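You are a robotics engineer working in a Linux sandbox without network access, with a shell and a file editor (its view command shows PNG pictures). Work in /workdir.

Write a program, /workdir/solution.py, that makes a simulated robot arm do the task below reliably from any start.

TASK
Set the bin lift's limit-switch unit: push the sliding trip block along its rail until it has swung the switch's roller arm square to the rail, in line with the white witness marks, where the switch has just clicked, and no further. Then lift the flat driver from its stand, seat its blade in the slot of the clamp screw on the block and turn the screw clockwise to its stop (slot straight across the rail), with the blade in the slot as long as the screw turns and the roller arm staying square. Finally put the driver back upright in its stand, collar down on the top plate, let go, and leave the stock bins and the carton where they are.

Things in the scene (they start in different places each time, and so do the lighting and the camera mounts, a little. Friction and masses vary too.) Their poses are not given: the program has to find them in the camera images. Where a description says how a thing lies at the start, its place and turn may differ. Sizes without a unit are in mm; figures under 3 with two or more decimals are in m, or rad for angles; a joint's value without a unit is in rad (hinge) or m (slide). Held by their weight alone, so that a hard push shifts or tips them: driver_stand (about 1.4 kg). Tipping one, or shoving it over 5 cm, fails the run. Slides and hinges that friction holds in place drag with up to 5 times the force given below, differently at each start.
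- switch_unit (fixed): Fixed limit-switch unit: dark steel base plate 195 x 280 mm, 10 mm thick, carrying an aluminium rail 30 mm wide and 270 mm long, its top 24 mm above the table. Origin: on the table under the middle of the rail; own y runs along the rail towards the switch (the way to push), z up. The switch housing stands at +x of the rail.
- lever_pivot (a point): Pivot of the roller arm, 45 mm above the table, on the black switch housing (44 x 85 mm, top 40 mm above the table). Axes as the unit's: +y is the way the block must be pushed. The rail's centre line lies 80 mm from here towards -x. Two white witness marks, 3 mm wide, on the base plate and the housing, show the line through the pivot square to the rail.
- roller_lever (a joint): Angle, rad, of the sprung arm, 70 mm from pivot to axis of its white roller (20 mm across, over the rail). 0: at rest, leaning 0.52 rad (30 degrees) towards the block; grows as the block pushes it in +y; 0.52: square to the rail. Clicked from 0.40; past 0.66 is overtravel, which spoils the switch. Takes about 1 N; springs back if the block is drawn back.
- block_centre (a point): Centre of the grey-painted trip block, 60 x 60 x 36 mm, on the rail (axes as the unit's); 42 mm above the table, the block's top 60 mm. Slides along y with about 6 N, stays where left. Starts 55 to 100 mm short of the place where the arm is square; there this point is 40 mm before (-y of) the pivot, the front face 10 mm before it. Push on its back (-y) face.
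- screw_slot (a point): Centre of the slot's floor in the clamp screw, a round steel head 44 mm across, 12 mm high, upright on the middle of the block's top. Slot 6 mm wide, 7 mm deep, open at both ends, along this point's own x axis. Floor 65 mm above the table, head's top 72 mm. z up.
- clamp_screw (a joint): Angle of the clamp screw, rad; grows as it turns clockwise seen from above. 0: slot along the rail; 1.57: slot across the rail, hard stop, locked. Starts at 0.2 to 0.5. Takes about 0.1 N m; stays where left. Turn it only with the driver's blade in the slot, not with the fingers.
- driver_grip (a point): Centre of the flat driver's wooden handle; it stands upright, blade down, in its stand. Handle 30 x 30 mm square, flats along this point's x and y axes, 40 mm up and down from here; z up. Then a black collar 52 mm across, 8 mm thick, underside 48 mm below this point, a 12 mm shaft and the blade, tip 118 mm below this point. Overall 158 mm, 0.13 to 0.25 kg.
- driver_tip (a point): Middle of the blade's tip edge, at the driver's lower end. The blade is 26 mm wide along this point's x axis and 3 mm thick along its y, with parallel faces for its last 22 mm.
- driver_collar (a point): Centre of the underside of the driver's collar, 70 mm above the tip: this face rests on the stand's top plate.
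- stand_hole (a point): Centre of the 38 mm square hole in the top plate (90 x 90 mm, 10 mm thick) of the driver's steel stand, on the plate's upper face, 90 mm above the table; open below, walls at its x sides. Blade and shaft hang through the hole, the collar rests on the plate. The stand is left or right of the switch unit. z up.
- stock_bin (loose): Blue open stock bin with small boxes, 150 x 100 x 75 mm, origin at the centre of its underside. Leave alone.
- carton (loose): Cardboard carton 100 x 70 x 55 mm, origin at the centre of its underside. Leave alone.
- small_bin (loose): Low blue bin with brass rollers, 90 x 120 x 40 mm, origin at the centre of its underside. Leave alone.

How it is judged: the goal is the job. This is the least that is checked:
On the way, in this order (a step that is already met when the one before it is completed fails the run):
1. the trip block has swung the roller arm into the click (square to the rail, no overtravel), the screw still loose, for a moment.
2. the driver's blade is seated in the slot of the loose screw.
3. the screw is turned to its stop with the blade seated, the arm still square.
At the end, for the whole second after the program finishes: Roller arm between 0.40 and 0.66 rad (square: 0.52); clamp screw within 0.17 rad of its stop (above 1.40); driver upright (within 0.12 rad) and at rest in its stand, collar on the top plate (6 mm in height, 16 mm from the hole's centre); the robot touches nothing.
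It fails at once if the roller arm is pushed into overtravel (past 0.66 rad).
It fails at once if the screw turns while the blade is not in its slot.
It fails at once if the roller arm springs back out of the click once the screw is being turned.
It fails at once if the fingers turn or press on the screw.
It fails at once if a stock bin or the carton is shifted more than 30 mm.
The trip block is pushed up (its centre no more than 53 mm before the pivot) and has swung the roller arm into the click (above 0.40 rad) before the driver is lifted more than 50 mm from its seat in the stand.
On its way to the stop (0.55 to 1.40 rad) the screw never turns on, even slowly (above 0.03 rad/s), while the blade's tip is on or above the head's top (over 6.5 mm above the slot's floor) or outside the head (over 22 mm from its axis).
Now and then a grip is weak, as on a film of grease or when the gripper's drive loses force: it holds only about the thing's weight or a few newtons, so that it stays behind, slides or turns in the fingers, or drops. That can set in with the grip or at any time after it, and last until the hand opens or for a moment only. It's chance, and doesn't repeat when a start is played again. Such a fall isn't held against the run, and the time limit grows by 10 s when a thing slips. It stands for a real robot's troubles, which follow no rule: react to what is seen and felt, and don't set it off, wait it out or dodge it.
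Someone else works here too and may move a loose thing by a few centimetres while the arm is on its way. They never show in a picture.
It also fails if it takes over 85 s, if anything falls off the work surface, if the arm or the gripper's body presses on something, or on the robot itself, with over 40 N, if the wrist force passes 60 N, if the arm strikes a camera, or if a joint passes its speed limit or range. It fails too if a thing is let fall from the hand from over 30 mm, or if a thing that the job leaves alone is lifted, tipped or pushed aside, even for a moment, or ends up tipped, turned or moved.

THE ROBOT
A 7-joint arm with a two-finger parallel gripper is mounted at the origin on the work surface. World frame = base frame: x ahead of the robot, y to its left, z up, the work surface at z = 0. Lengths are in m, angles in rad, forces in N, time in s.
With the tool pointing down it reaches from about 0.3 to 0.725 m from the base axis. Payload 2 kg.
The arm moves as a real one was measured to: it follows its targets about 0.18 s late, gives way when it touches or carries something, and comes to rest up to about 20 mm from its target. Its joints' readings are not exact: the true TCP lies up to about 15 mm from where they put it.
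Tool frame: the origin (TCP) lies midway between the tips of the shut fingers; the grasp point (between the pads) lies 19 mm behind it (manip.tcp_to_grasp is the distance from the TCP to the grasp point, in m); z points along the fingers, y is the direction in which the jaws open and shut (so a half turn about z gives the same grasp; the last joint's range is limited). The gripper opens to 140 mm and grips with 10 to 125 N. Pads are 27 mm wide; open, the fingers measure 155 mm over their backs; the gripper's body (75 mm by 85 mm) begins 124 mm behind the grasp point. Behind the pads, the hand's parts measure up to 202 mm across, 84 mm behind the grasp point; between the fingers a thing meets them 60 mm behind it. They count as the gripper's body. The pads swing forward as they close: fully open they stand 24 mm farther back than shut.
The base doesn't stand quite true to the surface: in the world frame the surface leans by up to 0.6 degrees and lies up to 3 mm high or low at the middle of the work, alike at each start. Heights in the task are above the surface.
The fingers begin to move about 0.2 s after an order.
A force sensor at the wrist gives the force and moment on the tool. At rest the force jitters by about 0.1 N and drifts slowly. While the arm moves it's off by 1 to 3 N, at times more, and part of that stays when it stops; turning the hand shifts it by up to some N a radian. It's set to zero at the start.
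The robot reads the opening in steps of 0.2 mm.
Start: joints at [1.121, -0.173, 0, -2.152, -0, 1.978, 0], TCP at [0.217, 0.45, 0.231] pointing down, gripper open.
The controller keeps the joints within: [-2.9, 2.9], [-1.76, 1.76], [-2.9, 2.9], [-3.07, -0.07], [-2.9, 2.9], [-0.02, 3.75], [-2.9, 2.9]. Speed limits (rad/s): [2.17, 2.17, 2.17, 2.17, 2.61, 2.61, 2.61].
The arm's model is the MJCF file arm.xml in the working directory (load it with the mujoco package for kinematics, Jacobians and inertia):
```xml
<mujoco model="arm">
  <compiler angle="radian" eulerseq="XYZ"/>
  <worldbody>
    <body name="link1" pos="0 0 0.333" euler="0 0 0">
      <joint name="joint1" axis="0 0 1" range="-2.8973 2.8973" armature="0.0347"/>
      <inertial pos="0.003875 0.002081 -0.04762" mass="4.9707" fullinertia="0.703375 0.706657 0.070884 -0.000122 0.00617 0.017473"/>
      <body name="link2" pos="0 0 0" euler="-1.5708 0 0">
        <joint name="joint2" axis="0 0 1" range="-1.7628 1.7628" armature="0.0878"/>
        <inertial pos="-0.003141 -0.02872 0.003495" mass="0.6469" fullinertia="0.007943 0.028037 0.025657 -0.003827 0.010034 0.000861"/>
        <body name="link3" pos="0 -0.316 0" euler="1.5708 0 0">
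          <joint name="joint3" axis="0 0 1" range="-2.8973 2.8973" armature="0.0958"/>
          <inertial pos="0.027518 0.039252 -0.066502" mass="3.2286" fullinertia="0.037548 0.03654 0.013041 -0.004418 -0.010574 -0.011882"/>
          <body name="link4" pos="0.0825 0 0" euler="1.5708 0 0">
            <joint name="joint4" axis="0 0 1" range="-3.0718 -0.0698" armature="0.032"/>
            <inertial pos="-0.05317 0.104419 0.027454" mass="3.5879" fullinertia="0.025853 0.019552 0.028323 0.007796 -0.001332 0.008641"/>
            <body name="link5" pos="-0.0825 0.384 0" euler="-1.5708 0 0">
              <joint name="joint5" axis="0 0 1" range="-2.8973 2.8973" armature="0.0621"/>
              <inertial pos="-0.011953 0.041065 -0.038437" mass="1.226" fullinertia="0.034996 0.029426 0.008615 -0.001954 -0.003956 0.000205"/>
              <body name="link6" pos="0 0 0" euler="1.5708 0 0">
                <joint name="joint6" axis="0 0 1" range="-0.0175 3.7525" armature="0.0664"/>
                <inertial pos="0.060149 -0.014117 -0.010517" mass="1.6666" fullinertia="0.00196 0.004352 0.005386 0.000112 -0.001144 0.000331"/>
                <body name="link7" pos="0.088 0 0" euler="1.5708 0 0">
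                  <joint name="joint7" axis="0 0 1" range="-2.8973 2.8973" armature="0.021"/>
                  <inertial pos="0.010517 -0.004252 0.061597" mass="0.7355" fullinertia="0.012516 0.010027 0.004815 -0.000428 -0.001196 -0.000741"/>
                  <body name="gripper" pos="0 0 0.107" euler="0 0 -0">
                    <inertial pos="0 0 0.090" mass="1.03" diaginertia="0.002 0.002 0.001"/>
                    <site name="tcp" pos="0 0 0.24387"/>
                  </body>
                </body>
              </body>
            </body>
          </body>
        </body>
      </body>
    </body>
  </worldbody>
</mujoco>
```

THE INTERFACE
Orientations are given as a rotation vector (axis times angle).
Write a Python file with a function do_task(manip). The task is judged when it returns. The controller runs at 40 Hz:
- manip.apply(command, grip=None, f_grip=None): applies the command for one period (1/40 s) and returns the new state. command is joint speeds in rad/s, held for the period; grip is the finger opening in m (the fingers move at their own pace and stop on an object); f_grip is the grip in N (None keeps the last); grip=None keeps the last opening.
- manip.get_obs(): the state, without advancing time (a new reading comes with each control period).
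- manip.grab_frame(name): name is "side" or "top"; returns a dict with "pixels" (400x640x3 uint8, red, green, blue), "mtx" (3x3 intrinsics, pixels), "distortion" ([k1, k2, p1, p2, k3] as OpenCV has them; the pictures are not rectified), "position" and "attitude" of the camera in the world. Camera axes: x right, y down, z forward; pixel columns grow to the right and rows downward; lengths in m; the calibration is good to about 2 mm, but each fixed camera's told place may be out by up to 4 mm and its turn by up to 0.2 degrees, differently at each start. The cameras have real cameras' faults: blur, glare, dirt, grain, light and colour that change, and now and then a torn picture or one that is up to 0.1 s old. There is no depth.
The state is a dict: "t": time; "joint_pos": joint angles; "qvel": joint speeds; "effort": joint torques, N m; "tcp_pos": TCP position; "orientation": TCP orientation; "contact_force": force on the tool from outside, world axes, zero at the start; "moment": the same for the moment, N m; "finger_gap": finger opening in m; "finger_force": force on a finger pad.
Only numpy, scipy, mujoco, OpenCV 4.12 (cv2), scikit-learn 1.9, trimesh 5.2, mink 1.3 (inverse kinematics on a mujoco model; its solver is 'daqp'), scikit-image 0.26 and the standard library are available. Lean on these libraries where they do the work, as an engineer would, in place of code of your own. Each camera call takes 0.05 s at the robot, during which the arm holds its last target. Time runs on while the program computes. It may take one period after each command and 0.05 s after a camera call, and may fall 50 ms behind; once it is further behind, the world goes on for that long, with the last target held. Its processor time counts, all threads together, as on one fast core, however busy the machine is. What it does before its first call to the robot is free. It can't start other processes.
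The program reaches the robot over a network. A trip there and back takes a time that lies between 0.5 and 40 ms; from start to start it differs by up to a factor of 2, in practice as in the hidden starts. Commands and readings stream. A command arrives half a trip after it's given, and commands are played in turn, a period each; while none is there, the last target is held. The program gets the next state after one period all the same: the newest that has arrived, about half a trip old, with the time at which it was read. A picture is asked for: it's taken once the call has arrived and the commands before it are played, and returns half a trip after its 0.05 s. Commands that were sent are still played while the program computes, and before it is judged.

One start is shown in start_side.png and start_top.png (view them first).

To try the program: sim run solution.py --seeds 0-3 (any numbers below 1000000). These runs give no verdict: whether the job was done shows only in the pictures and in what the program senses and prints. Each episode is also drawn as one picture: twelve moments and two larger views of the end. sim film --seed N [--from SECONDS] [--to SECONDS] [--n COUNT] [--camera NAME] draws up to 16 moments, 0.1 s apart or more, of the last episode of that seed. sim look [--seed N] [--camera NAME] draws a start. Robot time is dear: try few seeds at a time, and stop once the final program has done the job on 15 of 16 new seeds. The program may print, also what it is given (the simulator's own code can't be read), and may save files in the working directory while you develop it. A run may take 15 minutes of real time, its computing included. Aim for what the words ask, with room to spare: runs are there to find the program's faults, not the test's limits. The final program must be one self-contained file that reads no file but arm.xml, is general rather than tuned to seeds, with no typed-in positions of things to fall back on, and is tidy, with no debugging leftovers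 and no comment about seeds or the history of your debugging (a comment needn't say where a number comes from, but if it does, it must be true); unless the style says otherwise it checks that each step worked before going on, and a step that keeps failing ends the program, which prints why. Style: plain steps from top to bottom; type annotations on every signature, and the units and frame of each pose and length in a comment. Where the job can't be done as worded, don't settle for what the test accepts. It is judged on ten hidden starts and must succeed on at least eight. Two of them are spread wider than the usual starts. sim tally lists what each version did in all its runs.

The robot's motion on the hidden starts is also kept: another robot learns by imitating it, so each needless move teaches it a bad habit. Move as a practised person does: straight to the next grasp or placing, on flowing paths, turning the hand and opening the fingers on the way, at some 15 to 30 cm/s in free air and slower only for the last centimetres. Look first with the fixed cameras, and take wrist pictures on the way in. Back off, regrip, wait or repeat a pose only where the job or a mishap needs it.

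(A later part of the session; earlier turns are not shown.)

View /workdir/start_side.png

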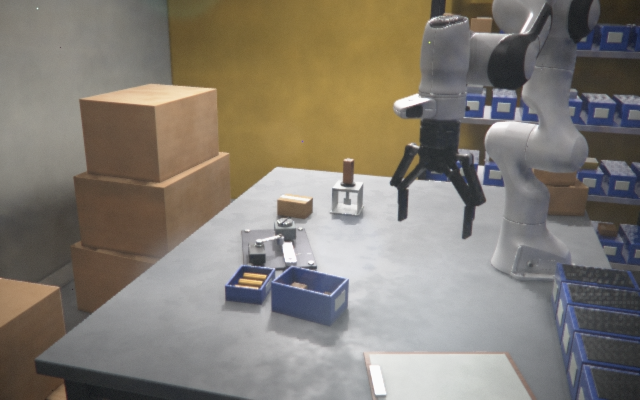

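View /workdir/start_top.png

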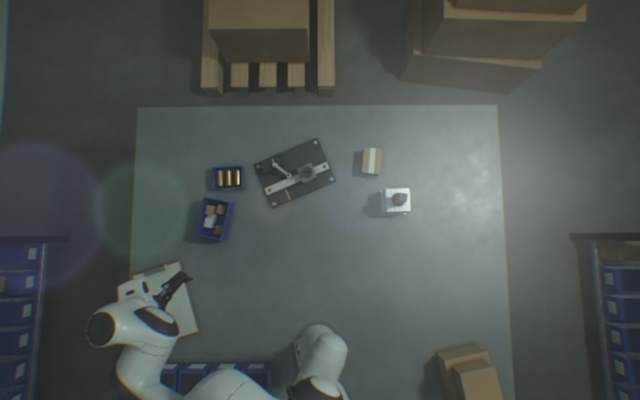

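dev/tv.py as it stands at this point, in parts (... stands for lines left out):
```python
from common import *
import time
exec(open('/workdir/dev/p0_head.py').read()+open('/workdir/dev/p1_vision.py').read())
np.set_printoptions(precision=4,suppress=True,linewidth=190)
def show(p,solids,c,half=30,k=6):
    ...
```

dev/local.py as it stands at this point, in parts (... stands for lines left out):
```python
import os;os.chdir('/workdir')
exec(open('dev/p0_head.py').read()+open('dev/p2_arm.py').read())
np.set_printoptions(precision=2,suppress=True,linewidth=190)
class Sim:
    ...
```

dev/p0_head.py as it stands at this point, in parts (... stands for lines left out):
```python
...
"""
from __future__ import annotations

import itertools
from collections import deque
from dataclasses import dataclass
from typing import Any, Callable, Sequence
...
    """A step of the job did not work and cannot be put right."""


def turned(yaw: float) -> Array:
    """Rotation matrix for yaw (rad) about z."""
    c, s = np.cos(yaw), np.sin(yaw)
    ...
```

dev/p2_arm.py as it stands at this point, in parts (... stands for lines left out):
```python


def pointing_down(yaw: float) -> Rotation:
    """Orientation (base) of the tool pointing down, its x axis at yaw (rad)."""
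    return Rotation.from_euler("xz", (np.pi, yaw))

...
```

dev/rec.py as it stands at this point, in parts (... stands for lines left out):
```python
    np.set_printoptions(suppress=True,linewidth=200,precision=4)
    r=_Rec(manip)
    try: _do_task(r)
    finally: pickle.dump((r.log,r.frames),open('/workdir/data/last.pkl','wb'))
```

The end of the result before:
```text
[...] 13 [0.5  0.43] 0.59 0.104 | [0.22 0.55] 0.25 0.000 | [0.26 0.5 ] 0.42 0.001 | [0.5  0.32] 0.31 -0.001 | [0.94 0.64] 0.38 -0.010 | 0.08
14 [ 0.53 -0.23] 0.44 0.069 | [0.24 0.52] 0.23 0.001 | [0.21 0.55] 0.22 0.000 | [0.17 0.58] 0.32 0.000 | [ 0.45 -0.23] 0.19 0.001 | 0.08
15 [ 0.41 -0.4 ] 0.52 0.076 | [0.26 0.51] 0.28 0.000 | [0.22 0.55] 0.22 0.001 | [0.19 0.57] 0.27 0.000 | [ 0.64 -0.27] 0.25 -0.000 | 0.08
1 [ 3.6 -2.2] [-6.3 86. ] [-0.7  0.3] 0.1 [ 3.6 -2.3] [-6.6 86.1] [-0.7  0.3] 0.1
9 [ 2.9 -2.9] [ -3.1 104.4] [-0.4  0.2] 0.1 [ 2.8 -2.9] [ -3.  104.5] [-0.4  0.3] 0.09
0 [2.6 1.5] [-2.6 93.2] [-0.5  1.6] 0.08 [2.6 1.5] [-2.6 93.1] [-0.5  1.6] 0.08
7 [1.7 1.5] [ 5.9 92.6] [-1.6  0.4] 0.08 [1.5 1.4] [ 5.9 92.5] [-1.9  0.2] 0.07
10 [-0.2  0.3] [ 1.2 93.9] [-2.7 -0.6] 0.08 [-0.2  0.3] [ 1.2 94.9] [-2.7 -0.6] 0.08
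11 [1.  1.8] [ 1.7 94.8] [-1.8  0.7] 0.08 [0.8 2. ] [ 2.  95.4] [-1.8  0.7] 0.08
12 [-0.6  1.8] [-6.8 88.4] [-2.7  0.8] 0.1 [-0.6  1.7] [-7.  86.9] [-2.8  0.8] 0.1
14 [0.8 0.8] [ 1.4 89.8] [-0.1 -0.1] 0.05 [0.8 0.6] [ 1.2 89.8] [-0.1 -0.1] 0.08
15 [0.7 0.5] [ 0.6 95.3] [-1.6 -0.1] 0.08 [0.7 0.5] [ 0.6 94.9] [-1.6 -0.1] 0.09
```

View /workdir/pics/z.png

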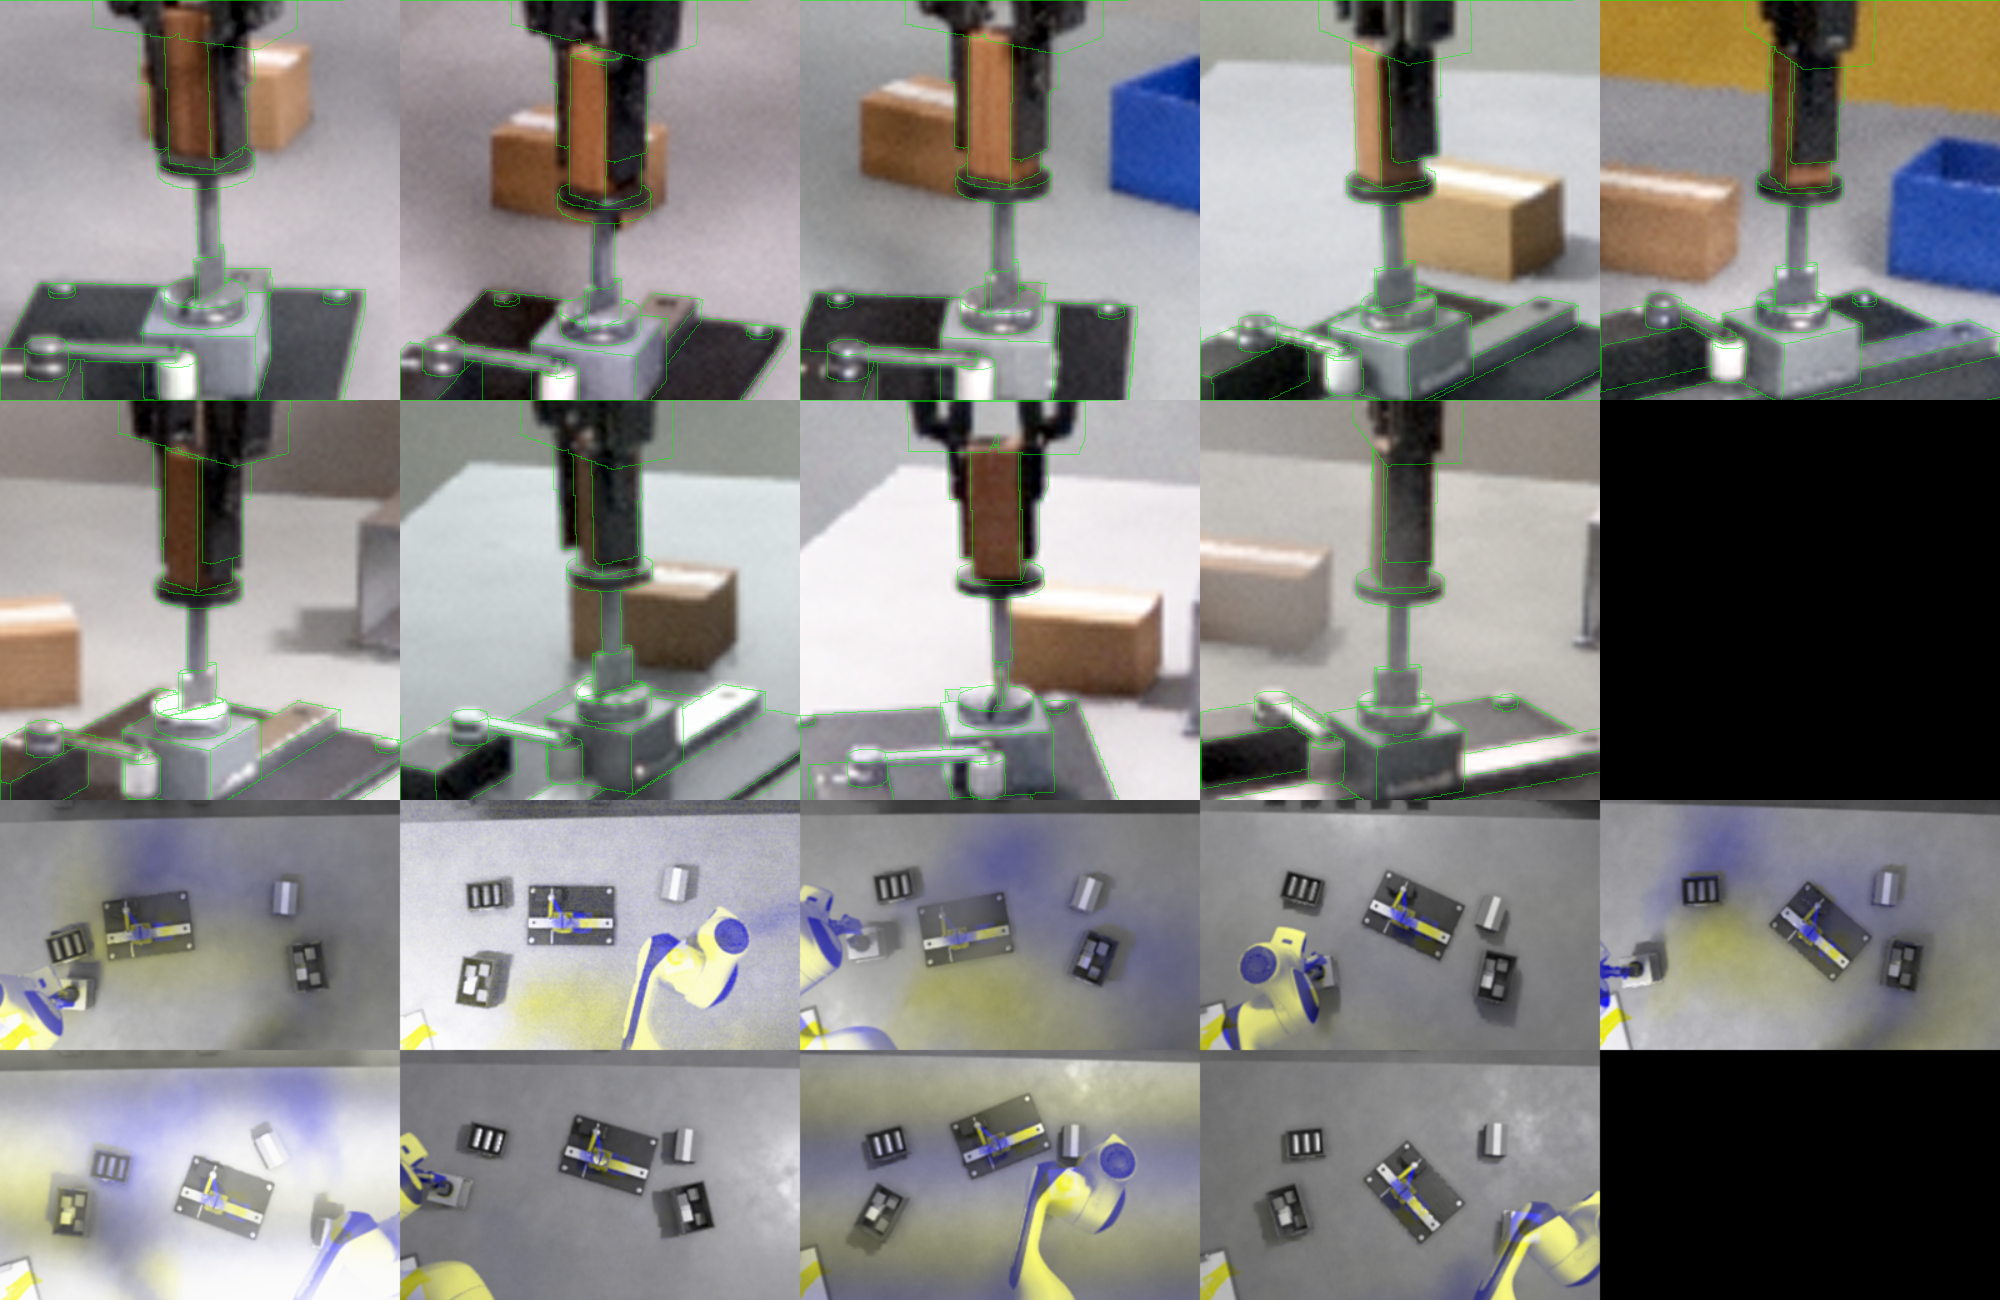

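```bash
cd /workdir; python - <<'E'
s=open('dev/p1_vision.py').read()
def rep(a,b):
    global s
    assert a in s,a
    s=s.replace(a,b)
rep('''        self.arm = arm

''','''        self.arm = arm
        self.behind = np.zeros_like(self.pixels)  # what lies behind the things looked for, if that is known

    def set_behind(self, earlier: Picture) -> None:
        """Take an earlier picture as the background, matched row by row to the present light."""
        gain = np.median((self.pixels[:, 160:480:4] + 0.05) / (earlier.pixels[:, 160:480:4] + 0.05), axis=1)
        self.behind = earlier.pixels * gaussian_filter1d(gain, 2, axis=0)[:, None]

    def hides(self, point: Array) -> bool:
        """Whether the arm may be in front of a point (m, scene)."""
        sight, balls = point - self.eye, self.arm[:, :3] - self.eye
        share = np.clip(balls @ sight / (sight @ sight), 0, 1)
        return bool((np.linalg.norm(balls - share[:, None] * sight, axis=1) < self.arm[:, 3]).any())

''')
rep('''        self.shape = self.pixels''','''        self.behind = picture.behind[self.low[1]:high[1], self.low[0]:high[0]]
        self.shape = self.pixels''')
i=s.index("        self.free = np.ones");j=s.index("\n    def draw")
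s=s[:i]+'''        self.used = np.ones((*self.shape, 1), bool)
        self.backdrop = self.pixels
'''+s[j:]
rep("minlength=self.free.size","minlength=self.used.size")
i=s.index("        self.used = (self.free");j=s.index("\n    def best_colours")
s=s[:i]+'''        self.used = self.paint(ignored, np.arange(2))[..., None] < 0.1
        clear = self.paint(np.max(drawings, axis=0), np.arange(256) > 0)[..., None] < 0.003
        known = np.dstack([(self.pixels - self.behind) * clear, clear])
        spread = cv2.GaussianBlur(known, (0, 0), 1.5) + 1e-3 * cv2.blur(known, (21, 21))
        self.backdrop = np.where(clear, self.pixels, self.behind + spread[..., :3] / (spread[..., 3:] + 1e-7))
'''+s[j:]
i=s.index("def search(");j=s.index("# ---------------------------------------------------------------- finding")
s=s[:i]+'''def matches(picture: Picture, solids: list[Solid], shifts: Array) -> Array:
    """For each shift (pixels) of the solids, the share of the picture's variation there that their faces explain."""
    shifts = np.round(shifts).astype(int)
    patch, wide = Patch(picture, solids, 3), Patch(picture, solids, 3 + abs(shifts).max())
    drawing = patch.draw(solids)
    patch.prepare([drawing])
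    shares = patch.shares(drawing)[1].reshape(*patch.shape, -1)
    near = ((cv2.dilate(1 - shares[..., 0], np.ones((5, 5))) > 0.2) & patch.used[..., 0]).astype(np.float32)
    faces = [face for face in np.moveaxis(shares, 2, 0) * near if face.sum() > 3]
    layers = list(cv2.split(wide.pixels))
    if wide.behind.any():
        layers.append(np.minimum(6 * np.linalg.norm(wide.pixels - wide.behind, axis=2), 1.5))
    explained, variation = 0.0, 1.0 + 0.01 * near.sum()
    for layer in layers:
        mean = cv2.matchTemplate(layer, near, cv2.TM_CCORR) / max(near.sum(), 1)
        variation = variation + cv2.matchTemplate(layer ** 2, near, cv2.TM_CCORR) - near.sum() * mean ** 2
        for face in faces:
            explained = explained + face.sum() * (cv2.matchTemplate(layer, face, cv2.TM_CCORR) / face.sum() - mean) ** 2
    columns, rows = np.clip(shifts + patch.low - wide.low, 0, np.array(variation.shape[::-1]) - 1).T
    return (explained / variation)[rows, columns]


def best_step(pictures: Sequence[Picture], solids: list[Solid], pose: Array, steps: Array) -> Array:
    """The pose step (scene) after which solids that stand at a pose match best; short steps are preferred."""
    score = sum(matches(p, solids, p.project((pose + steps)[:, :3]) - p.project(pose[:3])) for p in pictures)
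    return steps[np.argmax(score * (1 - 2 * np.linalg.norm(steps, axis=1)))]


def steps_within(reach: float, ways: Array) -> Array:
    """A grid of pose steps, 2 mm apart, of up to reach (m) along two unit ways."""
    lengths = np.arange(-reach, reach + 0.001, 0.002)
    return np.dstack(np.meshgrid(lengths, lengths)).reshape(-1, 2) @ ways


def spot(side: Picture, shape: list[Solid], pose: Array, reach: float, around: Sequence[Solid] = ()) -> Array:
    """The pose (scene), shifted across the line of sight to where the shape is seen; reach (m) is searched."""
    ways = side.across(pose)
    if reach:
        pose = pose + best_step([side], at(shape, pose), pose, steps_within(reach, ways))
    return fit(side, lambda p: at(shape, p), pose, 0.002 * ways, around)


'''+s[j:]
open('dev/p1_vision.py','w').write(s)
s=open('dev/p0_head.py').read()
rep("import itertools\n","")
rep('''def turned(''','''class Mishap(Exception):
    """Something went wrong that calls for a fresh look and another try."""


def turned(''')
open('dev/p0_head.py','w').write(s)
E
cat > dev/p2_arm.py <<'E'


# ---------------------------------------------------------------- moving the arm

DT = 1 / 40  # s, control period
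FAST = 0.29  # m/s, in free air
Leg = tuple[Array, float]  # a pose to make for (base) and the speed (m/s) at which to do so


def pointing_down(yaw: float) -> Rotation:
    """Orientation (base) of the tool pointing down, its x axis at yaw (rad)."""
    return Rotation.from_euler("xz", (np.pi, yaw))


def flowing_path(start: Array, legs: Sequence[Leg]) -> Array:
    """A pose (base) for each control period: the legs at their speeds, smoothed over time to round the corners."""
    poses, times = [start], [0.0]
    for pose, speed in legs:
        step = pose - poses[-1]
        poses.append(pose)
        times.append(times[-1] + max(np.linalg.norm(step[:3]) / speed, abs(step[3]) / 1.3, 1e-3))
    width = round((0.25 + 1.2 * max(speed for _, speed in legs)) / DT)
    window = np.hanning(width + 2)[1:-1]
    ticks = np.arange(2 - width, times[-1] / DT + width) * DT
    return np.transpose([np.convolve(np.interp(ticks, times, values), window / window.sum(), "valid")
                         for values in np.transpose(poses)])


class Arm:
    """Makes the soft, sticky arm follow a reference pose of the TCP (m, rad; base).

    The robot pulls its joints to their targets with springs and dampers. Each target is set ahead of
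    the reference by as much as damping, inertia, friction and the load on the tool will hold it back.
    """
    JOINT_STIFFNESS = np.diag([40.0, 30, 50, 25, 35, 25, 10])  # N m/rad
    JOINT_DAMPING = np.diag([4.0, 6, 5, 5, 3, 2, 1])  # N m s/rad
    FLANGE_STIFFNESS = np.diag([400.0] * 3 + [15.0] * 3)  # N/m, N m/rad
    FLANGE_DAMPING = np.diag([37.0] * 3 + [2.0] * 3)  # N s/m, N m s/rad
    FRICTION = np.array([0.76, 1.10, 0.72, 1.02, 0.84, 0.56, 0.51])  # N m
    BIAS = np.array([-0.40, -0.93, -0.21, 0.68, -0.04, -0.14, -0.04])  # N m
    DELAY = 4.6  # periods from a command until the readings show it

    def __init__(self, manip: Any) -> None:
        self.manip = manip
        self.model = mujoco.MjModel.from_xml_path("arm.xml")
        self.linkage = mink.Configuration(self.model)
        self.tcp_task = mink.FrameTask("tcp", "site", position_cost=1.0, orientation_cost=0.5)
        self.elbow_task = mink.PostureTask(self.model, cost=[0, 0, 0.01, 0, 0, 0, 0])
        self.elbow_task.set_target(np.zeros(7))
        self.limits = [mink.ConfigurationLimit(self.model, min_distance_from_limits=0.08)]
        self.state = manip.get_obs()
        self.target = self.state["joint_pos"].copy()
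        self.linkage.update(self.target)
        self.past = deque([self.target.copy()] * 8, maxlen=8)  # joint references, newest first
        self.reference = np.append(self.state["tcp_pos"], self.target[0] - self.target[6])
        self.travel = np.zeros(4)  # the reference's last step
        self.speed, self.acceleration, self.sliding, self.trim = np.zeros((4, 7))
        self.push, self.pushing = np.zeros((2, 3))  # N, base: force for the TCP to exert, and the same smoothed
        self.soft = np.zeros(3, bool)  # base axes along which the TCP may be held off its reference
        self.force, self.moment = np.zeros((2, 3))  # N, N m, base: smoothed load on the tool
        self.gap, self.squeeze = 0.140, 60.0  # m, N: orders to the fingers
        self.resuming = 0  # periods for which the readings will still show a pause

    @property
    def pose(self) -> Array:
        """Measured pose of the TCP (m, rad; base)."""
        x_axis = Rotation.from_rotvec(self.state["orientation"]).apply((1, 0, 0))
        return np.append(self.state["tcp_pos"], nearest(np.arctan2(x_axis[1], x_axis[0]), self.reference[3], 2 * np.pi))

    def beyond(self, reach: float) -> Array:
        """Measured pose (base) of the point that lies reach (m) beyond the TCP, along the fingers."""
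        return self.pose + np.append(Rotation.from_rotvec(self.state["orientation"]).apply((0, 0, reach)), 0.0)

    def look(self, camera: str, shift: Array | float = 0.0, count: int = 1) -> Picture:
        """The mean of count pictures from a fixed camera, whose told pose is corrected by shift (pixels)."""
        frames = [self.manip.grab_frame(camera) for _ in range(count)]
        self.state, self.resuming = self.manip.get_obs(), 4
        balls = [("link5", (0, 0.05, z), 0.085) for z in (-0.3, -0.2, -0.1, 0.0)]  # m, in the link's frame
        balls += [("link7", (0, 0, z), 0.075) for z in (-0.04, 0.06, 0.16)]
        balls += [("gripper", (0, 0, z), 0.04 + self.state["finger_gap"] / 2) for z in (0.13, 0.20)]
        links = [self.linkage.data.body(name) for name, _, _ in balls]
        return Picture(frames, shift, np.array([(*(link.xpos + link.xmat.reshape(3, 3) @ centre), radius)
                                                for link, (_, centre, radius) in zip(links, balls)]))

    def solve(self, pose: Array) -> Array:
        """Joint angles (rad) for a pose (base) near the last one."""
        self.tcp_task.set_target(mink.SE3.from_rotation_and_translation(
            mink.SO3(pointing_down(pose[3]).as_quat(scalar_first=True)), pose[:3]))
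        for _ in range(2):
            tasks = [self.tcp_task, self.elbow_task]
            self.linkage.integrate_inplace(mink.solve_ik(self.linkage, tasks, DT, "daqp", 1e-5, limits=self.limits), DT)
        mujoco.mj_forward(self.model, self.linkage.data)
        return self.linkage.q

    def step(self, pose: Array) -> None:
        """Run one control period, with the reference moving on to a pose (base)."""
        self.travel, self.reference = pose - self.reference, pose.copy()
        joints, data = self.solve(pose), self.linkage.data
        flange, tcp = np.zeros((2, 6, 7))
        mujoco.mj_jacBody(self.model, data, flange[:3], flange[3:], self.model.body("gripper").id)
        mujoco.mj_jacSite(self.model, data, tcp[:3], tcp[3:], self.model.site("tcp").id)
        speed = (joints - self.past[0]) / DT
        self.acceleration += 0.7 * (np.clip((speed - self.speed) / DT, -6, 6) - self.acceleration)
        self.speed = speed
        self.past.appendleft(joints)

        late, share = int(self.DELAY), self.DELAY % 1
        error = (1 - share) * self.past[late] + share * self.past[late + 1] - self.state["joint_pos"]
        error -= np.linalg.pinv(tcp)[:, :3] @ (self.soft * (tcp[:3] @ error))
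        if self.resuming:
            self.resuming -= 1
            error[:] = 0
        haste = np.linalg.norm(tcp[:3] @ self.state["qvel"]) / 0.06
        self.trim += 2.5 * DT * error / (1 + haste ** 2)
        self.sliding += 0.5 * (np.tanh((speed + 4 * error) / 0.006) - self.sliding)
        self.pushing += 0.4 * (self.push - self.pushing)

        inertia = np.zeros(7)
        mujoco.mj_mulM(self.model, data, inertia, self.acceleration)
        torque = (inertia + (self.JOINT_DAMPING + flange.T @ self.FLANGE_DAMPING @ flange) @ speed
                  + 0.85 * self.FRICTION * self.sliding + self.BIAS + tcp[:3].T @ self.pushing)
        lead = np.linalg.solve(self.JOINT_STIFFNESS + flange.T @ self.FLANGE_STIFFNESS @ flange, torque)
        wanted = np.clip(joints + lead + self.trim + 0.4 * error, *(self.model.jnt_range + (0.02, -0.02)).T)
        command = np.clip((wanted - self.target) / DT, -2.0, 2.0)
        self.target += command * DT
        self.state = self.manip.apply(command, grip=self.gap, f_grip=self.squeeze)
        self.force = (self.force + self.state["contact_force"]) / 2
        self.moment = (self.moment + self.state["moment"]) / 2

    def give_way(self) -> None:
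        """Stop pressing on whatever is in the way, by taking the measured pose as the reference."""
        self.reference = self.pose
        self.past.extend([self.solve(self.reference)] * 8)
        self.speed, self.acceleration, self.trim = np.zeros((3, 7))
        self.push[:], self.soft[:] = 0, False
        for _ in range(10):
            self.step(self.reference)

    def follow(self, path: Sequence[Array], until: Callable[[], bool] | None = None) -> bool:
        """Run through poses (base), one a period; True if until cut that short. A knock raises Mishap."""
        limit = 12 + np.linalg.norm(self.force)  # N
        for pose in path:
            self.step(pose)
            if until and until():
                return True
            if np.linalg.norm(self.force) > limit:
                self.give_way()
                raise Mishap("the hand ran into something")
        return False

    def move(self, legs: Sequence[Leg], until: Callable[[], bool] | None = None) -> bool:
        """Run through legs in one flowing move; True if until cut it short."""
        return self.follow(flowing_path(self.reference, legs), until)

    def hold(self, seconds: float, until: Callable[[], bool] | None = None) -> bool:
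        """Stay in place; True if until cut that short."""
        for _ in range(round(seconds / DT)):
            self.step(self.reference)
            if until and until():
                return True
        return False

    def brake(self) -> None:
        """Bring a move that was cut short smoothly to rest."""
        self.follow(self.reference + np.cumsum(np.linspace(0.9, 0, 8))[:, None] * self.travel)
E
cat > dev/p3_task.py <<'E'


# ---------------------------------------------------------------- what is known of the cell

TRIES = 4
REACH = 0.091  # m from the TCP to the blade's tip, with the handle gripped deep
OPEN = 0.075  # m, opening with which the fingers pass the handle
SQUEEZE = 70.0  # N
CLEAR = 0.212  # m above the table: the TCP passes over the driver in its stand
HOVER = 0.012  # m above the screw's head, where the blade is aimed
PLAY = 0.115  # rad that the blade turns each way in the slot before it bears


class Offset:
    """Kalman estimate of base less scene (m): a part that is the same everywhere and one that swings with the arm."""

    def __init__(self) -> None:
        self.parts = np.zeros(6)
        self.spread = np.diag(np.array([0.003, 0.003, 0.002, 0.005, 0.005, 0.006]) ** 2)

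    @staticmethod
    def mix(pose: Array) -> Array:
        """Matrix that gives the offset at a pose (scene or base) from the parts."""
        return np.hstack([np.eye(3), turned(np.arctan2(pose[1], pose[0]))])

    def near(self, pose: Array) -> Array:
        """The offset at a pose (scene or base), as a pose step."""
        return np.append(self.mix(pose) @ self.parts, 0.0)

    def learn(self, pose: Array, offset: Array, ways: Array, noise: float, drift: float = 0.0) -> None:
        """Take in an offset measured along unit ways, good to noise (m); it may have changed by drift (m)."""
        rows = ways[:, :3] @ self.mix(pose)
        self.spread += rows.T @ rows * drift ** 2 / 4
        gain = self.spread @ rows.T @ np.linalg.inv(rows @ self.spread @ rows.T + np.eye(len(rows)) * noise ** 2)
        self.parts += gain @ (ways @ offset - rows @ self.parts)
        self.spread -= gain @ rows @ self.spread


@dataclass
class Cell:
    """What has been seen and felt so far."""
    unit: Array  # pose, scene
    along: float  # m, y of the block's centre in the unit's frame
    screw: float  # rad
    stand: Array  # pose, scene
    driver: Array  # pose of the driver in its stand, scene
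    shift: Array  # pixels that bring the side camera into line with the top one
    empty: Picture  # from the side, with the hand away from the unit
    offset: Offset
    felt: float = 0.0  # m, base: where the fingers left the block's centre, measured along the rail
    pocket: Array | None = None  # pose step from scene to base at the stand
    reach: float = REACH  # m from the TCP to the tip of the driver in the hand

    @property
    def block(self) -> Array:
        """Pose (scene) of the point on the table under the block's centre."""
        return moved(self.unit, y=self.along)

    @property
    def rail(self) -> Array:
        """Pose step of 1 m along the rail (scene and base)."""
        return moved(self.unit, y=1.0) - self.unit

    def base(self, pose: Array) -> Array:
        """A pose (scene) in the base frame."""
        return pose + self.offset.near(pose)


# ---------------------------------------------------------------- step 1: look

def survey(arm: Arm) -> Cell:
    """Find the unit, its block and screw, the stand and the driver, and see where the fingers really are."""
    top, side = arm.look("top", count=2), arm.look("side", count=2)
    unit, screw = rough_unit(top), 0.35
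    along = find_block(top, unit, screw, -0.104, 0.030)
    unit = fit(top, lambda p: at(UNIT, p) + moving_parts(p, along, screw), unit, ON_TABLE, rounds=14)
    along = find_block(top, unit, screw, along - 0.012, along + 0.013)
    screw = find_slot(top, moved(unit, y=along))

    places = collar_places(top, unit)
    places = ([p for p in places if handle_contrast(side, p) > 0.02]
              or [p for p in places if side.hides((p + 0.14 * UP)[:3])])
    if not places:
        raise StepFailed("the driver is not to be seen in its stand")
    stand, driver = fit_stand(top, places[0])

    switch = UNIT + moving_parts(np.zeros(4), along, screw)
    seen = spot(side, switch, unit, 0.020, at(STAND, stand) + at(DRIVER, driver))
    shift = side.project(seen[:3]) - side.project(unit[:3])
    side.centre += shift
    offset = Offset()
    seen = spot(side, hand(arm.state["finger_gap"]), arm.pose, 0.022)
    offset.learn(seen, arm.pose - seen, side.across(seen), 0.002)
    print(f"Block {1000 * (BLOCK_SET - along):.0f} mm short, screw at {screw:.2f} rad.")
    return Cell(unit, along, screw, stand, driver, shift, side, offset)


def check_stand(cell: Cell, pictures: list[Picture], shape: list[Solid], cover: list[Solid]) -> bool:
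    """Whether the stand, seen as shape (own frame) behind cover (scene), has been moved; if so, follow it."""
    cover = [Solid(solid.rings, solid.layer, IGNORED) for solid in cover]
    step = best_step(pictures, at(shape, cell.stand) + cover, cell.stand + 0.07 * UP, steps_within(0.06, np.eye(4)[:2]))
    if max(np.linalg.norm(p.across(cell.stand) @ step) for p in pictures) < 0.009:
        return False
    stand = fit(pictures[0], lambda p: at(shape, p), cell.stand + step, ON_TABLE, cover, rounds=14)
    cell.stand, cell.driver = stand, cell.driver + stand - cell.stand
    print("The stand has been moved.")
    return True


def check_switch(arm: Arm, cell: Cell) -> float | None:
    """See from above where the block is, and return the screw's angle (rad); None if the arm hides them."""
    top = arm.look("top")
    if top.hides((cell.block + HEAD_TOP * UP)[:3]):
        return None
    cell.along = find_block(top, cell.unit, cell.screw, cell.along - 0.032, cell.along + 0.017)
    return find_slot(top, cell.block)


# ---------------------------------------------------------------- step 2: push the block

def touch_block(arm: Arm, cell: Cell) -> Array:
    """Bring the edges of the shut fingers up to the block's back face. Returns the force (N, base) just before."""
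    touch = moved(cell.block, y=-0.0435, z=0.042, yaw=np.pi / 2)  # scene
    touch[3] = nearest(touch[3], np.arctan2(touch[1], touch[0]) + 1.0)
    behind = cell.base(touch) - 0.022 * cell.rail
    way = behind - arm.reference
    past_driver = ((cell.driver - arm.reference)[:2] @ way[:2] + 0.13 * np.hypot(*way[:2])) / (way[:2] @ way[:2])
    crest = arm.reference + np.clip(past_driver, 0.1, 0.75) * way * (1, 1, 0, 1)
    before = deque([arm.force], maxlen=12)

    def touched() -> bool:
        before.append(arm.force)
        return arm.pose[2] < behind[2] + 0.01 and (before[0] - arm.state["contact_force"]) @ cell.rail[:3] > 3.2

    arm.gap = 0.0
    if not arm.move([(crest, FAST), (behind + 0.07 * UP, FAST), (behind, 0.16), (behind + 0.05 * cell.rail, 0.03)],
                    touched):
        raise Mishap("the fingers did not meet the block")
    cell.offset.learn(touch, arm.pose - touch, cell.rail[None], 0.001, drift=0.003)
    return np.median(before, axis=0)


def push_block(arm: Arm, cell: Cell) -> None:
    """Push the block along its rail by the distance that was seen to be missing."""
    idle = touch_block(arm, cell)
    goal = arm.pose @ cell.rail + BLOCK_SET - cell.along  # m along the rail, base
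    arm.soft[:] = True
    speed = 0.03  # m/s
    for _ in range(round(8 / DT)):
        drag = (idle - arm.force) @ cell.rail[:3]
        left = goal - arm.pose @ cell.rail - speed * Arm.DELAY * DT
        if left < 0.0005 or drag > 45:
            break
        lead = (arm.reference - arm.pose) @ cell.rail
        speed += 0.3 * (min(0.075, 0.010 + 3 * left) * np.clip((0.025 - lead) / 0.012, 0, 1) - speed)
        arm.push[:] = max(0.95 * drag, 5.0) * cell.rail[:3]
        arm.step(arm.reference + speed * DT * cell.rail)
    if left > 0.003:
        arm.give_way()
        raise Mishap("the block did not slide all the way")
    arm.push[:] = 0
    cell.along, cell.felt = BLOCK_SET, goal + 0.0435


# ---------------------------------------------------------------- step 3: take the driver

def slipping(arm: Arm) -> bool:
    """Whether the fingers have lost their firm hold on the handle's flats."""
    return arm.state["finger_force"] < 0.6 * SQUEEZE or not 0.026 < arm.state["finger_gap"] < 0.033


def check_held(arm: Arm) -> None:
    """Raise Mishap if the fingers have closed on nothing."""
    if arm.state["finger_gap"] < 0.022:
        raise Mishap("the driver slipped out of the fingers")


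def close_on_handle(arm: Arm) -> bool:
    """Shut the fingers; True once they hold the handle firmly."""
    arm.gap, arm.squeeze = 0.0, SQUEEZE
    return arm.hold(1.0, lambda: not slipping(arm)) and not arm.hold(0.05, lambda: slipping(arm))


def reach_over_driver(arm: Arm, cell: Cell) -> None:
    """Draw back from the block and go over the driver, turning and opening the hand on the way."""
    above = cell.base(cell.driver + (CLEAR - TIP_AT_REST) * UP)
    back = arm.reference - 0.007 * cell.rail + 0.003 * UP
    risen = back + (0.13 - back[2]) * UP
    crest = (back + above) / 2
    crest[2] = above[2] + 0.005

    def open_when_clear() -> bool:
        if arm.pose[2] > 0.065:
            arm.gap, arm.soft[:] = OPEN, False
        return False

    away = [(back, 0.05), (risen, FAST), (crest, FAST)] if back[2] < 0.13 else []
    arm.move([*away, (above, FAST)], open_when_clear)


def take_driver(arm: Arm, cell: Cell) -> None:
    """Grip the handle across the blade's thickness, which puts the blade midway between the jaws."""
    for _ in range(TRIES):
        reach_over_driver(arm, cell)
        side = arm.look("side", cell.shift)
        fingers = spot(side, hand(OPEN), arm.pose - cell.offset.near(arm.pose), 0.010)
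        loaded = STAND + at(DRIVER, np.array([0, 0, TIP_AT_REST, cell.driver[3] - cell.stand[3]]))
        if not check_stand(cell, [side], loaded, at(hand(OPEN), fingers)):
            break
    if handle_contrast(side, cell.stand) < 0.015:
        raise StepFailed("the driver is no longer in its stand")
    both = STAND + at(DRIVER, np.append((cell.driver - cell.stand)[:3] @ turned(cell.stand[3]),
                                        cell.driver[3] - cell.stand[3]))
    stand = spot(side, both, cell.stand, 0.008)
    driver = fit(side, lambda p: at(DRIVER, p), cell.driver + stand - cell.stand,
                 np.vstack([0.002 * side.across(stand), (0, 0, 0, 0.15)]), at(STAND, stand))
    crosswise = misfits(side, [at(DRIVER, moved(driver, yaw=yaw)) for yaw in (0, np.pi / 2)], at(STAND, stand))
    cell.offset.learn(fingers, arm.pose - fingers + driver - cell.driver, side.across(fingers), 0.001, drift=0.003)
    DEBUG('take',cell.stand,cell.driver,'side yaw',driver[3].round(2),crosswise,'finger',1e3*side.across(fingers)@(arm.pose-fingers),'drv',1e3*side.across(fingers)@(driver-cell.driver))
    cell.driver[3] = (cell.driver[3] + driver[3]) / 2
    cell.pocket, cell.reach = cell.offset.near(cell.driver), REACH

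    grasp = cell.driver + cell.pocket + REACH * UP

    def close_on_arrival() -> bool:
        if arm.reference[2] < grasp[2] + 0.002:
            arm.gap, arm.squeeze = 0.0, SQUEEZE
        return False

    arm.move([(grasp + 0.07 * UP, 0.18), (grasp, 0.18)], close_on_arrival)
    screw = check_switch(arm, cell)
    DEBUG('block',cell.along,screw)
    if screw is not None:
        cell.screw = (cell.screw + screw) / 2 if abs(screw - cell.screw) < 0.15 else screw
    if cell.along < BLOCK_SET - 0.006:
        raise Mishap("the roller arm is short of the marks")
    if cell.along > BLOCK_SET + 0.012:
        raise StepFailed("the roller arm is past the marks")
    if not close_on_handle(arm):
        regrip(arm, grasp)
    arm.push[2] = 1.9


def regrip(arm: Arm, pose: Array) -> None:
    """With the driver resting on something, ease the fingers open and close them again at a pose (base)."""
    print("The grip is weak: gripping again.")
    for opening in (0.038, 0.044, 0.052):
        check_held(arm)
        arm.gap, arm.push[:] = opening, 0
        arm.hold(1.0, lambda: arm.state["finger_gap"] > opening - 0.001)
        arm.move([(pose, 0.1)])
        if close_on_handle(arm):
            return
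    raise StepFailed("the fingers do not hold the driver")


def lower(arm: Arm, legs: Sequence[Leg], slow_from: float) -> tuple[bool, Array]:
    """Follow legs down until the driver rests on something, which is felt for below the height slow_from (m, base).

    Returns whether it does, and the force (N, base) just before.
    """
    before = deque([arm.force], maxlen=10)

    def resting() -> bool:
        before.append(arm.force)
        return arm.force[2] - before[0][2] > (2.0 if arm.pose[2] < slow_from else 6.0)

    return arm.move(legs, resting), np.median(before, axis=0)


def look_at_driver(arm: Arm, cell: Cell, slid: float = 0.008) -> tuple[Picture, Array, list[Solid]]:
    """See the driver in the hand, which may have slid by so much (m), and update its reach.

    Returns the picture, the pose (scene) of the hand's axis at the height of the tip, and the solids seen.
    """
    def build(values: Array) -> list[Solid]:
        return at(hand(0.030), values[:4]) + at(DRIVER, moved(values[:4], x=values[4], z=-values[5]))

    check_held(arm)
    side = arm.look("side", cell.shift)
    side.set_behind(cell.empty)
    values = np.append(arm.pose - cell.offset.near(arm.pose), (0.0, cell.reach))  # hand's pose, driver's x and -z in it
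    ways = side.across(values[:4])
    values[:4] += best_step([side], build(values), values[:4], steps_within(0.008, ways))
    links = [Solid(solid.rings, solid.layer, IGNORED) for solid in at(hand(0.030), values[:4])]
    tip = values[:4] - cell.reach * UP
    values[5] -= best_step([side], at(DRIVER, tip) + links, tip, np.arange(-slid, 0.015, 0.002)[:, None] * UP)[2]
    switch = at(UNIT, cell.unit) + moving_parts(cell.unit, cell.along, cell.screw)
    values = fit(side, build, values, 0.002 * np.vstack([np.c_[ways, np.zeros((2, 2))], np.eye(6)[4:]]), switch)
    cell.reach = values[5]
    DEBUG('inhand',1e3*values[4:])
    return side, values[:4] - cell.reach * UP, build(values)


def carry(arm: Arm, cell: Cell, lift: Sequence[Leg], tip: Array, over: float, beyond: float = 0.0) -> bool:
    """Lift the driver and bring its tip to a pose (base), from over (m) above it and slowly on by beyond (m).

    Returns whether the driver has come to rest on something.
    """
    def approach() -> list[Leg]:
        goal = tip + cell.reach * UP
        return [(goal + over * UP, FAST), (goal, 0.14), (goal - beyond * UP, 0.03)]

    def stopped() -> bool:
        before.append(arm.force[2])
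        near = np.linalg.norm((arm.beyond(cell.reach) - tip)[:2]) < 0.01
        return near and arm.force[2] - before[0] > (3.0 if arm.travel[2] > -0.04 * DT else 6.0)

    start, before = arm.reference, deque(maxlen=10)
    for _ in range(TRIES):
        arm.push[:], arm.soft[:] = (0, 0, 1.9), False
        if not arm.move([*lift, *approach()], lambda: stopped() or slipping(arm)):
            return False
        if not slipping(arm):
            return True
        arm.squeeze = 125.0
        arm.brake()
        if np.linalg.norm((arm.reference - start)[:2]) > 0.005:
            break
        check_held(arm)
        lower(arm, [(np.append(start[:3], arm.reference[3]), 0.08)], -1.0)
        regrip(arm, np.append(start[:3], arm.reference[3]))
    else:
        raise StepFailed("the driver keeps staying behind")
    print("The driver slipped on the way.")
    if np.linalg.norm((arm.reference - tip)[:2]) > 0.005:
        arm.move([(tip + (cell.reach + over + 0.04) * UP, 0.2)], lambda: arm.state["finger_gap"] < 0.022)
        arm.brake()
    look_at_driver(arm, cell, 0.06)
    return arm.move(approach()[1:], stopped)


# ---------------------------------------------------------------- step 4: seat the blade

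def press(arm: Arm, idle: Array, newtons: float, pose: Array) -> Array:
    """One period towards a pose (base), bearing down on the driver. Returns the force (N, base) beyond idle."""
    arm.push[2] = np.clip(arm.push[2] + 3 * DT * (arm.force[2] - idle[2] - newtons), -8, 4)
    arm.step(pose)
    return arm.force - idle


def aim_blade(arm: Arm, cell: Cell) -> Array:
    """The TCP's pose (base) with the blade's tip in the slot's mouth.

    The side camera gives it across its line of sight; the push gave it along the rail.
    """
    side, tip, held = look_at_driver(arm, cell)
    side.behind[:] = 0
    others = at(UNIT, cell.unit) + moving_parts(cell.unit, cell.along, cell.screw)[len(BLOCK):]
    head = spot(side, BLOCK, cell.block, 0.0, others + held) + HEAD_TOP * UP
    expected = cell.base(cell.block + HEAD_TOP * UP)
    ways = np.vstack([side.across(head), cell.rail])
    errors = np.append(ways[:2] @ (arm.beyond(cell.reach) + head - tip - expected), cell.felt - cell.rail @ expected)
    mouth = expected + np.linalg.solve(ways.T @ ways + 0.02 * np.eye(4), ways.T @ errors.clip(-0.012, 0.012))
    mouth[3] = nearest(cell.unit[3] + np.pi / 2 - cell.screw, arm.reference[3])
    DEBUG('aim',1e3*errors,1e3*(mouth-expected)[:3],'blk',1e3*ways[:2]@(head-cell.block-HEAD_TOP*UP),mouth=mouth,ways=ways,reach=cell.reach)
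    return mouth + cell.reach * UP


def feel_for_slot(arm: Arm, cell: Cell, idle: Array) -> bool:
    """Slide the blade to and fro over the head, a little farther each time; True once the slot has caught it."""
    start, landed = arm.reference, arm.beyond(cell.reach)
    sideways = moved(start, y=1.0) - start
    for goal, twist in ((0.003, 0.0), (-0.004, 0.0), (0.008, 0.05), (-0.009, -0.05), (0.012, -0.09), (-0.012, 0.09)):
        way = np.sign(goal) * sideways
        for _ in range(round(4 / DT)):
            gone = arm.beyond(cell.reach) - landed
            if gone @ way > abs(goal) - 0.001:
                break
            turn = np.clip(start[3] + twist - arm.reference[3], -0.3 * DT, 0.3 * DT)
            arm.push[:2] = 0.9 * way[:2]
            force = press(arm, idle, 4.0, arm.reference + 0.009 * DT * way + (0, 0, 0, turn))
            if slipping(arm):
                return False
            if gone[2] < -0.0012 or force @ way[:3] < -3.0:
                DEBUG('caught',goal,1e3*gone@sideways,1e3*gone[2],force)
                return True
    return False


def seat_blade(arm: Arm, cell: Cell) -> Array | None:
    """Lower the blade into the slot. Returns the force (N, base) with the driver hanging free, or None on a miss."""
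    mouth = aim_blade(arm, cell)
    resting, idle = lower(arm, [(mouth + 0.005 * UP, 0.03), (mouth - 0.014 * UP, 0.022)], np.inf)
    arm.soft[2] = True
    top = arm.pose[2]
    DEBUG('landed',resting,1e3*(arm.beyond(cell.reach)-mouth+cell.reach*UP)[:3]@turned(mouth[3]))
    if not resting or slipping(arm):
        return None
    if top < mouth[2] - 0.6 * SLOT_DEPTH:
        return idle
    caught = feel_for_slot(arm, cell, idle)
    arm.push[:2] = 0
    if not caught:
        return None
    arm.soft[:] = True
    floor = np.array([*arm.beyond(cell.reach)[:2], top - SLOT_DEPTH, arm.reference[3]])
    for tick in range(round(1.5 / DT)):
        wiggle = 0.08 * np.sin(max(tick * DT - 0.4, 0) * 2 * np.pi)
        press(arm, idle, 5.0, arm.reference + 0.2 * (floor + (0, 0, 0, wiggle) - arm.reference))
        if arm.pose[2] < top - 0.8 * SLOT_DEPTH:
            return None if slipping(arm) else idle
    return idle if arm.pose[2] < mouth[2] - 0.002 else None


# ---------------------------------------------------------------- step 5: turn the screw

def turn_screw(arm: Arm, cell: Cell, idle: Array) -> bool:
    """Turn clockwise, bearing down on the blade; True once the stop is felt with the slot across the rail."""
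    stop = nearest(cell.unit[3], arm.reference[3] - np.pi / 2 + cell.screw) - PLAY  # hand's yaw, rad
    floor, zero, speed, moments = arm.pose[2], arm.moment[2], 0.0, []
    arm.soft[:] = True
    while arm.reference[3] > stop - 0.35:
        speed += np.clip(np.clip(4 * (arm.reference[3] - stop), 0.25, 1.2) - speed, -0.12, 0.12)
        press(arm, idle, 6.0, arm.reference - (0, 0, 0, speed * DT))
        moments.append(arm.moment[2] - zero)
        left = arm.pose[3] - stop
        if moments[-1] > 0.07:
            cell.screw = max(cell.screw, min(np.pi / 2 - left, 1.39))
        if slipping(arm):
            arm.brake()
            regrip(arm, np.array([*arm.beyond(cell.reach)[:2], floor, stop + np.pi / 2 - cell.screw + PLAY / 2]))
            speed = 0.0
        elif arm.pose[2] > floor + 0.003 or moments[-1] > min(np.median(moments) + 0.35 + 0.6 * (left > 0.2), 0.95):
            DEBUG('stop',round(left,3),np.round([np.median(moments),moments[-1]],2),1e3*(arm.pose[2]-floor))
            return left < 0.15 and arm.pose[2] < floor + 0.003
    return False


def out_of_slot(arm: Arm, cell: Cell) -> list[Leg]:
    """Legs that take the twist off the blade and draw it out of the slot."""
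    free = np.array([*arm.beyond(cell.reach)[:2], arm.pose[2], arm.pose[3] + 0.08])
    return [(free, 0.02), (free + 0.012 * UP, 0.07)]


def lock_screw(arm: Arm, cell: Cell) -> None:
    """Carry the driver to the screw, seat its blade and turn the screw to its stop."""
    above = cell.base(moved(cell.block, z=HEAD_TOP + HOVER, yaw=np.pi / 2 - cell.screw))
    above[3] = nearest(above[3], np.arctan2(above[1], above[0]) + 1.1 - cell.screw)
    resting = carry(arm, cell, [(arm.reference + 0.1 * UP, 0.22)], above, 0.035)
    for attempt in range(TRIES):
        if resting and slipping(arm):
            regrip(arm, arm.pose)
        if resting:
            arm.push[:], arm.soft[:] = (0, 0, 1.9), False
            arm.move([*out_of_slot(arm, cell), (arm.pose + 0.018 * UP, 0.07)])
        idle, resting = seat_blade(arm, cell), True
        if idle is not None and turn_screw(arm, cell, idle):
            cell.screw = np.pi / 2
            print("The screw is at its stop.")
            return
    raise StepFailed("the screw could not be turned to its stop")


# ---------------------------------------------------------------- step 6: put the driver back

def return_driver(arm: Arm, cell: Cell) -> None:
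    """Hang the driver in its stand, collar on the top plate, let go and lift the hand clear."""
    lift = out_of_slot(arm, cell)
    pictures = [arm.look("top"), arm.look("side", cell.shift)]
    pictures = [p for p in pictures if not p.hides((cell.stand + 0.07 * UP)[:3])]
    if pictures:
        check_stand(cell, pictures, STAND, [])
    seat = cell.stand + cell.pocket + TIP_AT_REST * UP  # tip's pose, base
    seat[3] = nearest(seat[3], lift[-1][0][3])
    seat[3] += np.clip(lift[-1][0][3] - seat[3], -0.4, 0.4)
    resting = carry(arm, cell, [*lift, (lift[0][0] + 0.06 * UP, 0.22)], seat + 0.008 * UP, 0.092, 0.025)
    DEBUG('set',resting,1e3*(arm.beyond(cell.reach)-seat),arm.force)
    if not resting or arm.beyond(cell.reach)[2] > seat[2] + 0.02:
        raise StepFailed("the driver did not go into its stand")
    arm.gap, arm.push[:], arm.soft[:] = OPEN, 0, True
    arm.hold(1.0, lambda: arm.state["finger_gap"] > 0.034)
    arm.soft[:] = False
    arm.move([(seat + (CLEAR - TIP_AT_REST) * UP, 0.25)])


def do_task(manip: Any) -> None:
    arm = Arm(manip)
    try:
        cell = survey(arm)
        push_block(arm, cell)
        take_driver(arm, cell)
        lock_screw(arm, cell)
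        return_driver(arm, cell)
        screw = check_switch(arm, cell)
        DEBUG('end',cell.along,screw,handle_contrast(arm.look('side',cell.shift),cell.stand))
    except (StepFailed, Mishap) as failure:
        print(f"Stopped: {failure}.")
E
cat > dev/rec.py <<'E'


_do_task = do_task
class _Rec:
    def __init__(s, m): s.m=m; s.log=[]; s.frames=[]; s.notes={}
    def get_obs(s):
        o=s.m.get_obs(); s.log.append((np.zeros(7),None,o)); return o
    def apply(s,c,grip=None,f_grip=None):
        o=s.m.apply(c,grip=grip,f_grip=f_grip); s.log.append((c,grip,o)); return o
    def grab_frame(s,n):
        f=s.m.grab_frame(n); s.frames.append((n,len(s.log)-1,f)); return f
def DEBUG(*a,**k):
    _r.notes.update(k); _r.notes[a[0]]=len(_r.log)
    print('%.2f'%_r.log[-1][2]['t'],*[np.round(x,4) if isinstance(x,float) else x for x in a])
    if a[0]=='stop':
        n=_r.notes;O=[l[2] for l in _r.log[n['landed']:] if l[2]['moment'][2]>.09 and l[2]['qvel'][6]>.15]
        R=Rotation.from_rotvec([o['orientation'] for o in O]).as_matrix();T=np.array([o['tcp_pos'] for o in O])+R[:,:,2]*n['reach'];y=np.arctan2(R[:,1,0],R[:,0,0])+.1
        N=np.c_[-np.sin(y),np.cos(y)];c=np.r_[np.linalg.lstsq(N,(N*T[:,:2]).sum(1),rcond=None)[0],np.median(T[:,2])+.007]-n['mouth'][:3]
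        print('   TRUE-aim u,v,rail',1e3*n['ways'][:,:3]@c,'slot frame',1e3*c@turned(n['mouth'][3]))
def do_task(manip):
    import pickle
    global _r
    np.set_printoptions(suppress=True,linewidth=200,precision=2)
    _r=_Rec(manip)
    try: _do_task(_wrap(_r))
    finally: pickle.dump((_r.log,_r.frames),open('/workdir/data/last.pkl','wb'))
_wrap=lambda r:r
E
mkdir -p data/v1; mv data/run*.pkl data/v1/; bash dev/go.sh 1 15 20
```

```text
seed 1: ran (19.47 s, 0.7 s of it while the program computed)
  peaks (forces smoothed over 0.04 s; joint_speed as a share of its limit): {'wrist_N': 14.83, 'joint_speed': 0.68}
    Block 65 mm short, screw at 0.38 rad.
    7.64 take [ 0.36  0.37  0.   -0.03] [ 0.37  0.37  0.02 -0.34] side yaw -0.35 [471.88 505.86] finger [-6.33 -5.81] drv [-0.09  2.96]
    8.93 block 0.017 0.31
    11.80 inhand [-7.01 92.4 ]
    11.80 aim [-4.7  -1.58  2.07] [4.11 2.5  2.18] blk [-0.99  0.34]
    12.62 landed True [-0.34 -0.72 -0.52]
    13.72 caught -0.004 -2.3672 -1.4152 [ 0.96 -0.22 -0.02]
    15.90 stop -0.081 [0.45 0.82] -0.8017
       TRUE-aim u,v,rail [-3.75 -0.19 -1.81] slot frame [-0.32 -4.44 -0.75]
    The screw is at its stop.
    18.15 set True [ -0.12  -0.71  67.62 -11.69] [-2.33 -2.35 20.7 ]
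    Stopped: the driver did not go into its stand.
seed 1 drawn, picture: /workdir/pics/film_33_1.png
seed 15: ran (22.96 s, 0.66 s of it while the program computed)
  peaks (forces smoothed over 0.04 s; joint_speed as a share of its limit): {'wrist_N': 8.21, 'joint_speed': 0.5}
    Block 66 mm short, screw at 0.30 rad.
    7.99 take [ 0.4 -0.4  0.  -0.1] [ 0.4  -0.4   0.02 -0.08] side yaw -0.09 [420.38 459.16] finger [ 0.41 -5.02] drv [-1.69  0.24]
    9.19 block 0.02 0.31
    12.14 inhand [ -0.09 105.52]
    12.14 aim [-1.39 14.73 -0.27] [  1.52  -1.63 -13.19] blk [-1.38  0.24]
    13.05 landed True [-0.05  0.3  -3.5 ]
    14.32 caught -0.004 -2.2315 -1.3574 [0.1 0.  0.7]
    16.48 stop -0.066 [0.14 0.5 ] -0.8291
       TRUE-aim u,v,rail [-1.48  2.29 -0.23] slot frame [ 0.77 -3.21 -3.53]
    The screw is at its stop.
    20.27 set True [ -0.47   0.04 -14.03  -3.74] [-0.5   0.44  2.43]
    21.65 end 0.0203 1.55 0.08642009
seed 15 drawn, picture: /workdir/pics/film_34_15.png
seed 20: ran (23.77 s, 0.65 s of it while the program computed)
  peaks (forces smoothed over 0.04 s; joint_speed as a share of its limit): {'wrist_N': 8.24, 'joint_speed': 0.49}
    Block 71 mm short, screw at 0.35 rad.
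    8.59 take [ 0.42 -0.43  0.    0.28] [ 0.42 -0.43  0.02  0.52] side yaw 0.59 [273.69 299.06] finger [-2.73 -3.51] drv [ 2.81 -1.51]
    9.80 block 0.0182 0.35
    13.16 inhand [-1.78 91.16]
    13.16 aim [-1.13  4.25  1.81] [ 0.59  2.09 -3.75] blk [1.72 1.18]
    14.05 landed True [-0.3   0.15  0.44]
    15.18 caught -0.004 -1.7122 -1.5444 [ 0.39 -0.34  0.82]
    17.27 stop -0.063 [0.12 0.5 ] -1.2272
       TRUE-aim u,v,rail [-3.11 -0.58 -0.7 ] slot frame [ 0.4  -3.12  0.43]
    The screw is at its stop.
    21.07 set True [-0.21  0.58  0.08 -5.29] [-0.35  1.05  2.85]
    22.46 end 0.018 1.58 0.101139136
seed 20 drawn, picture: /workdir/pics/film_35_20.png
```

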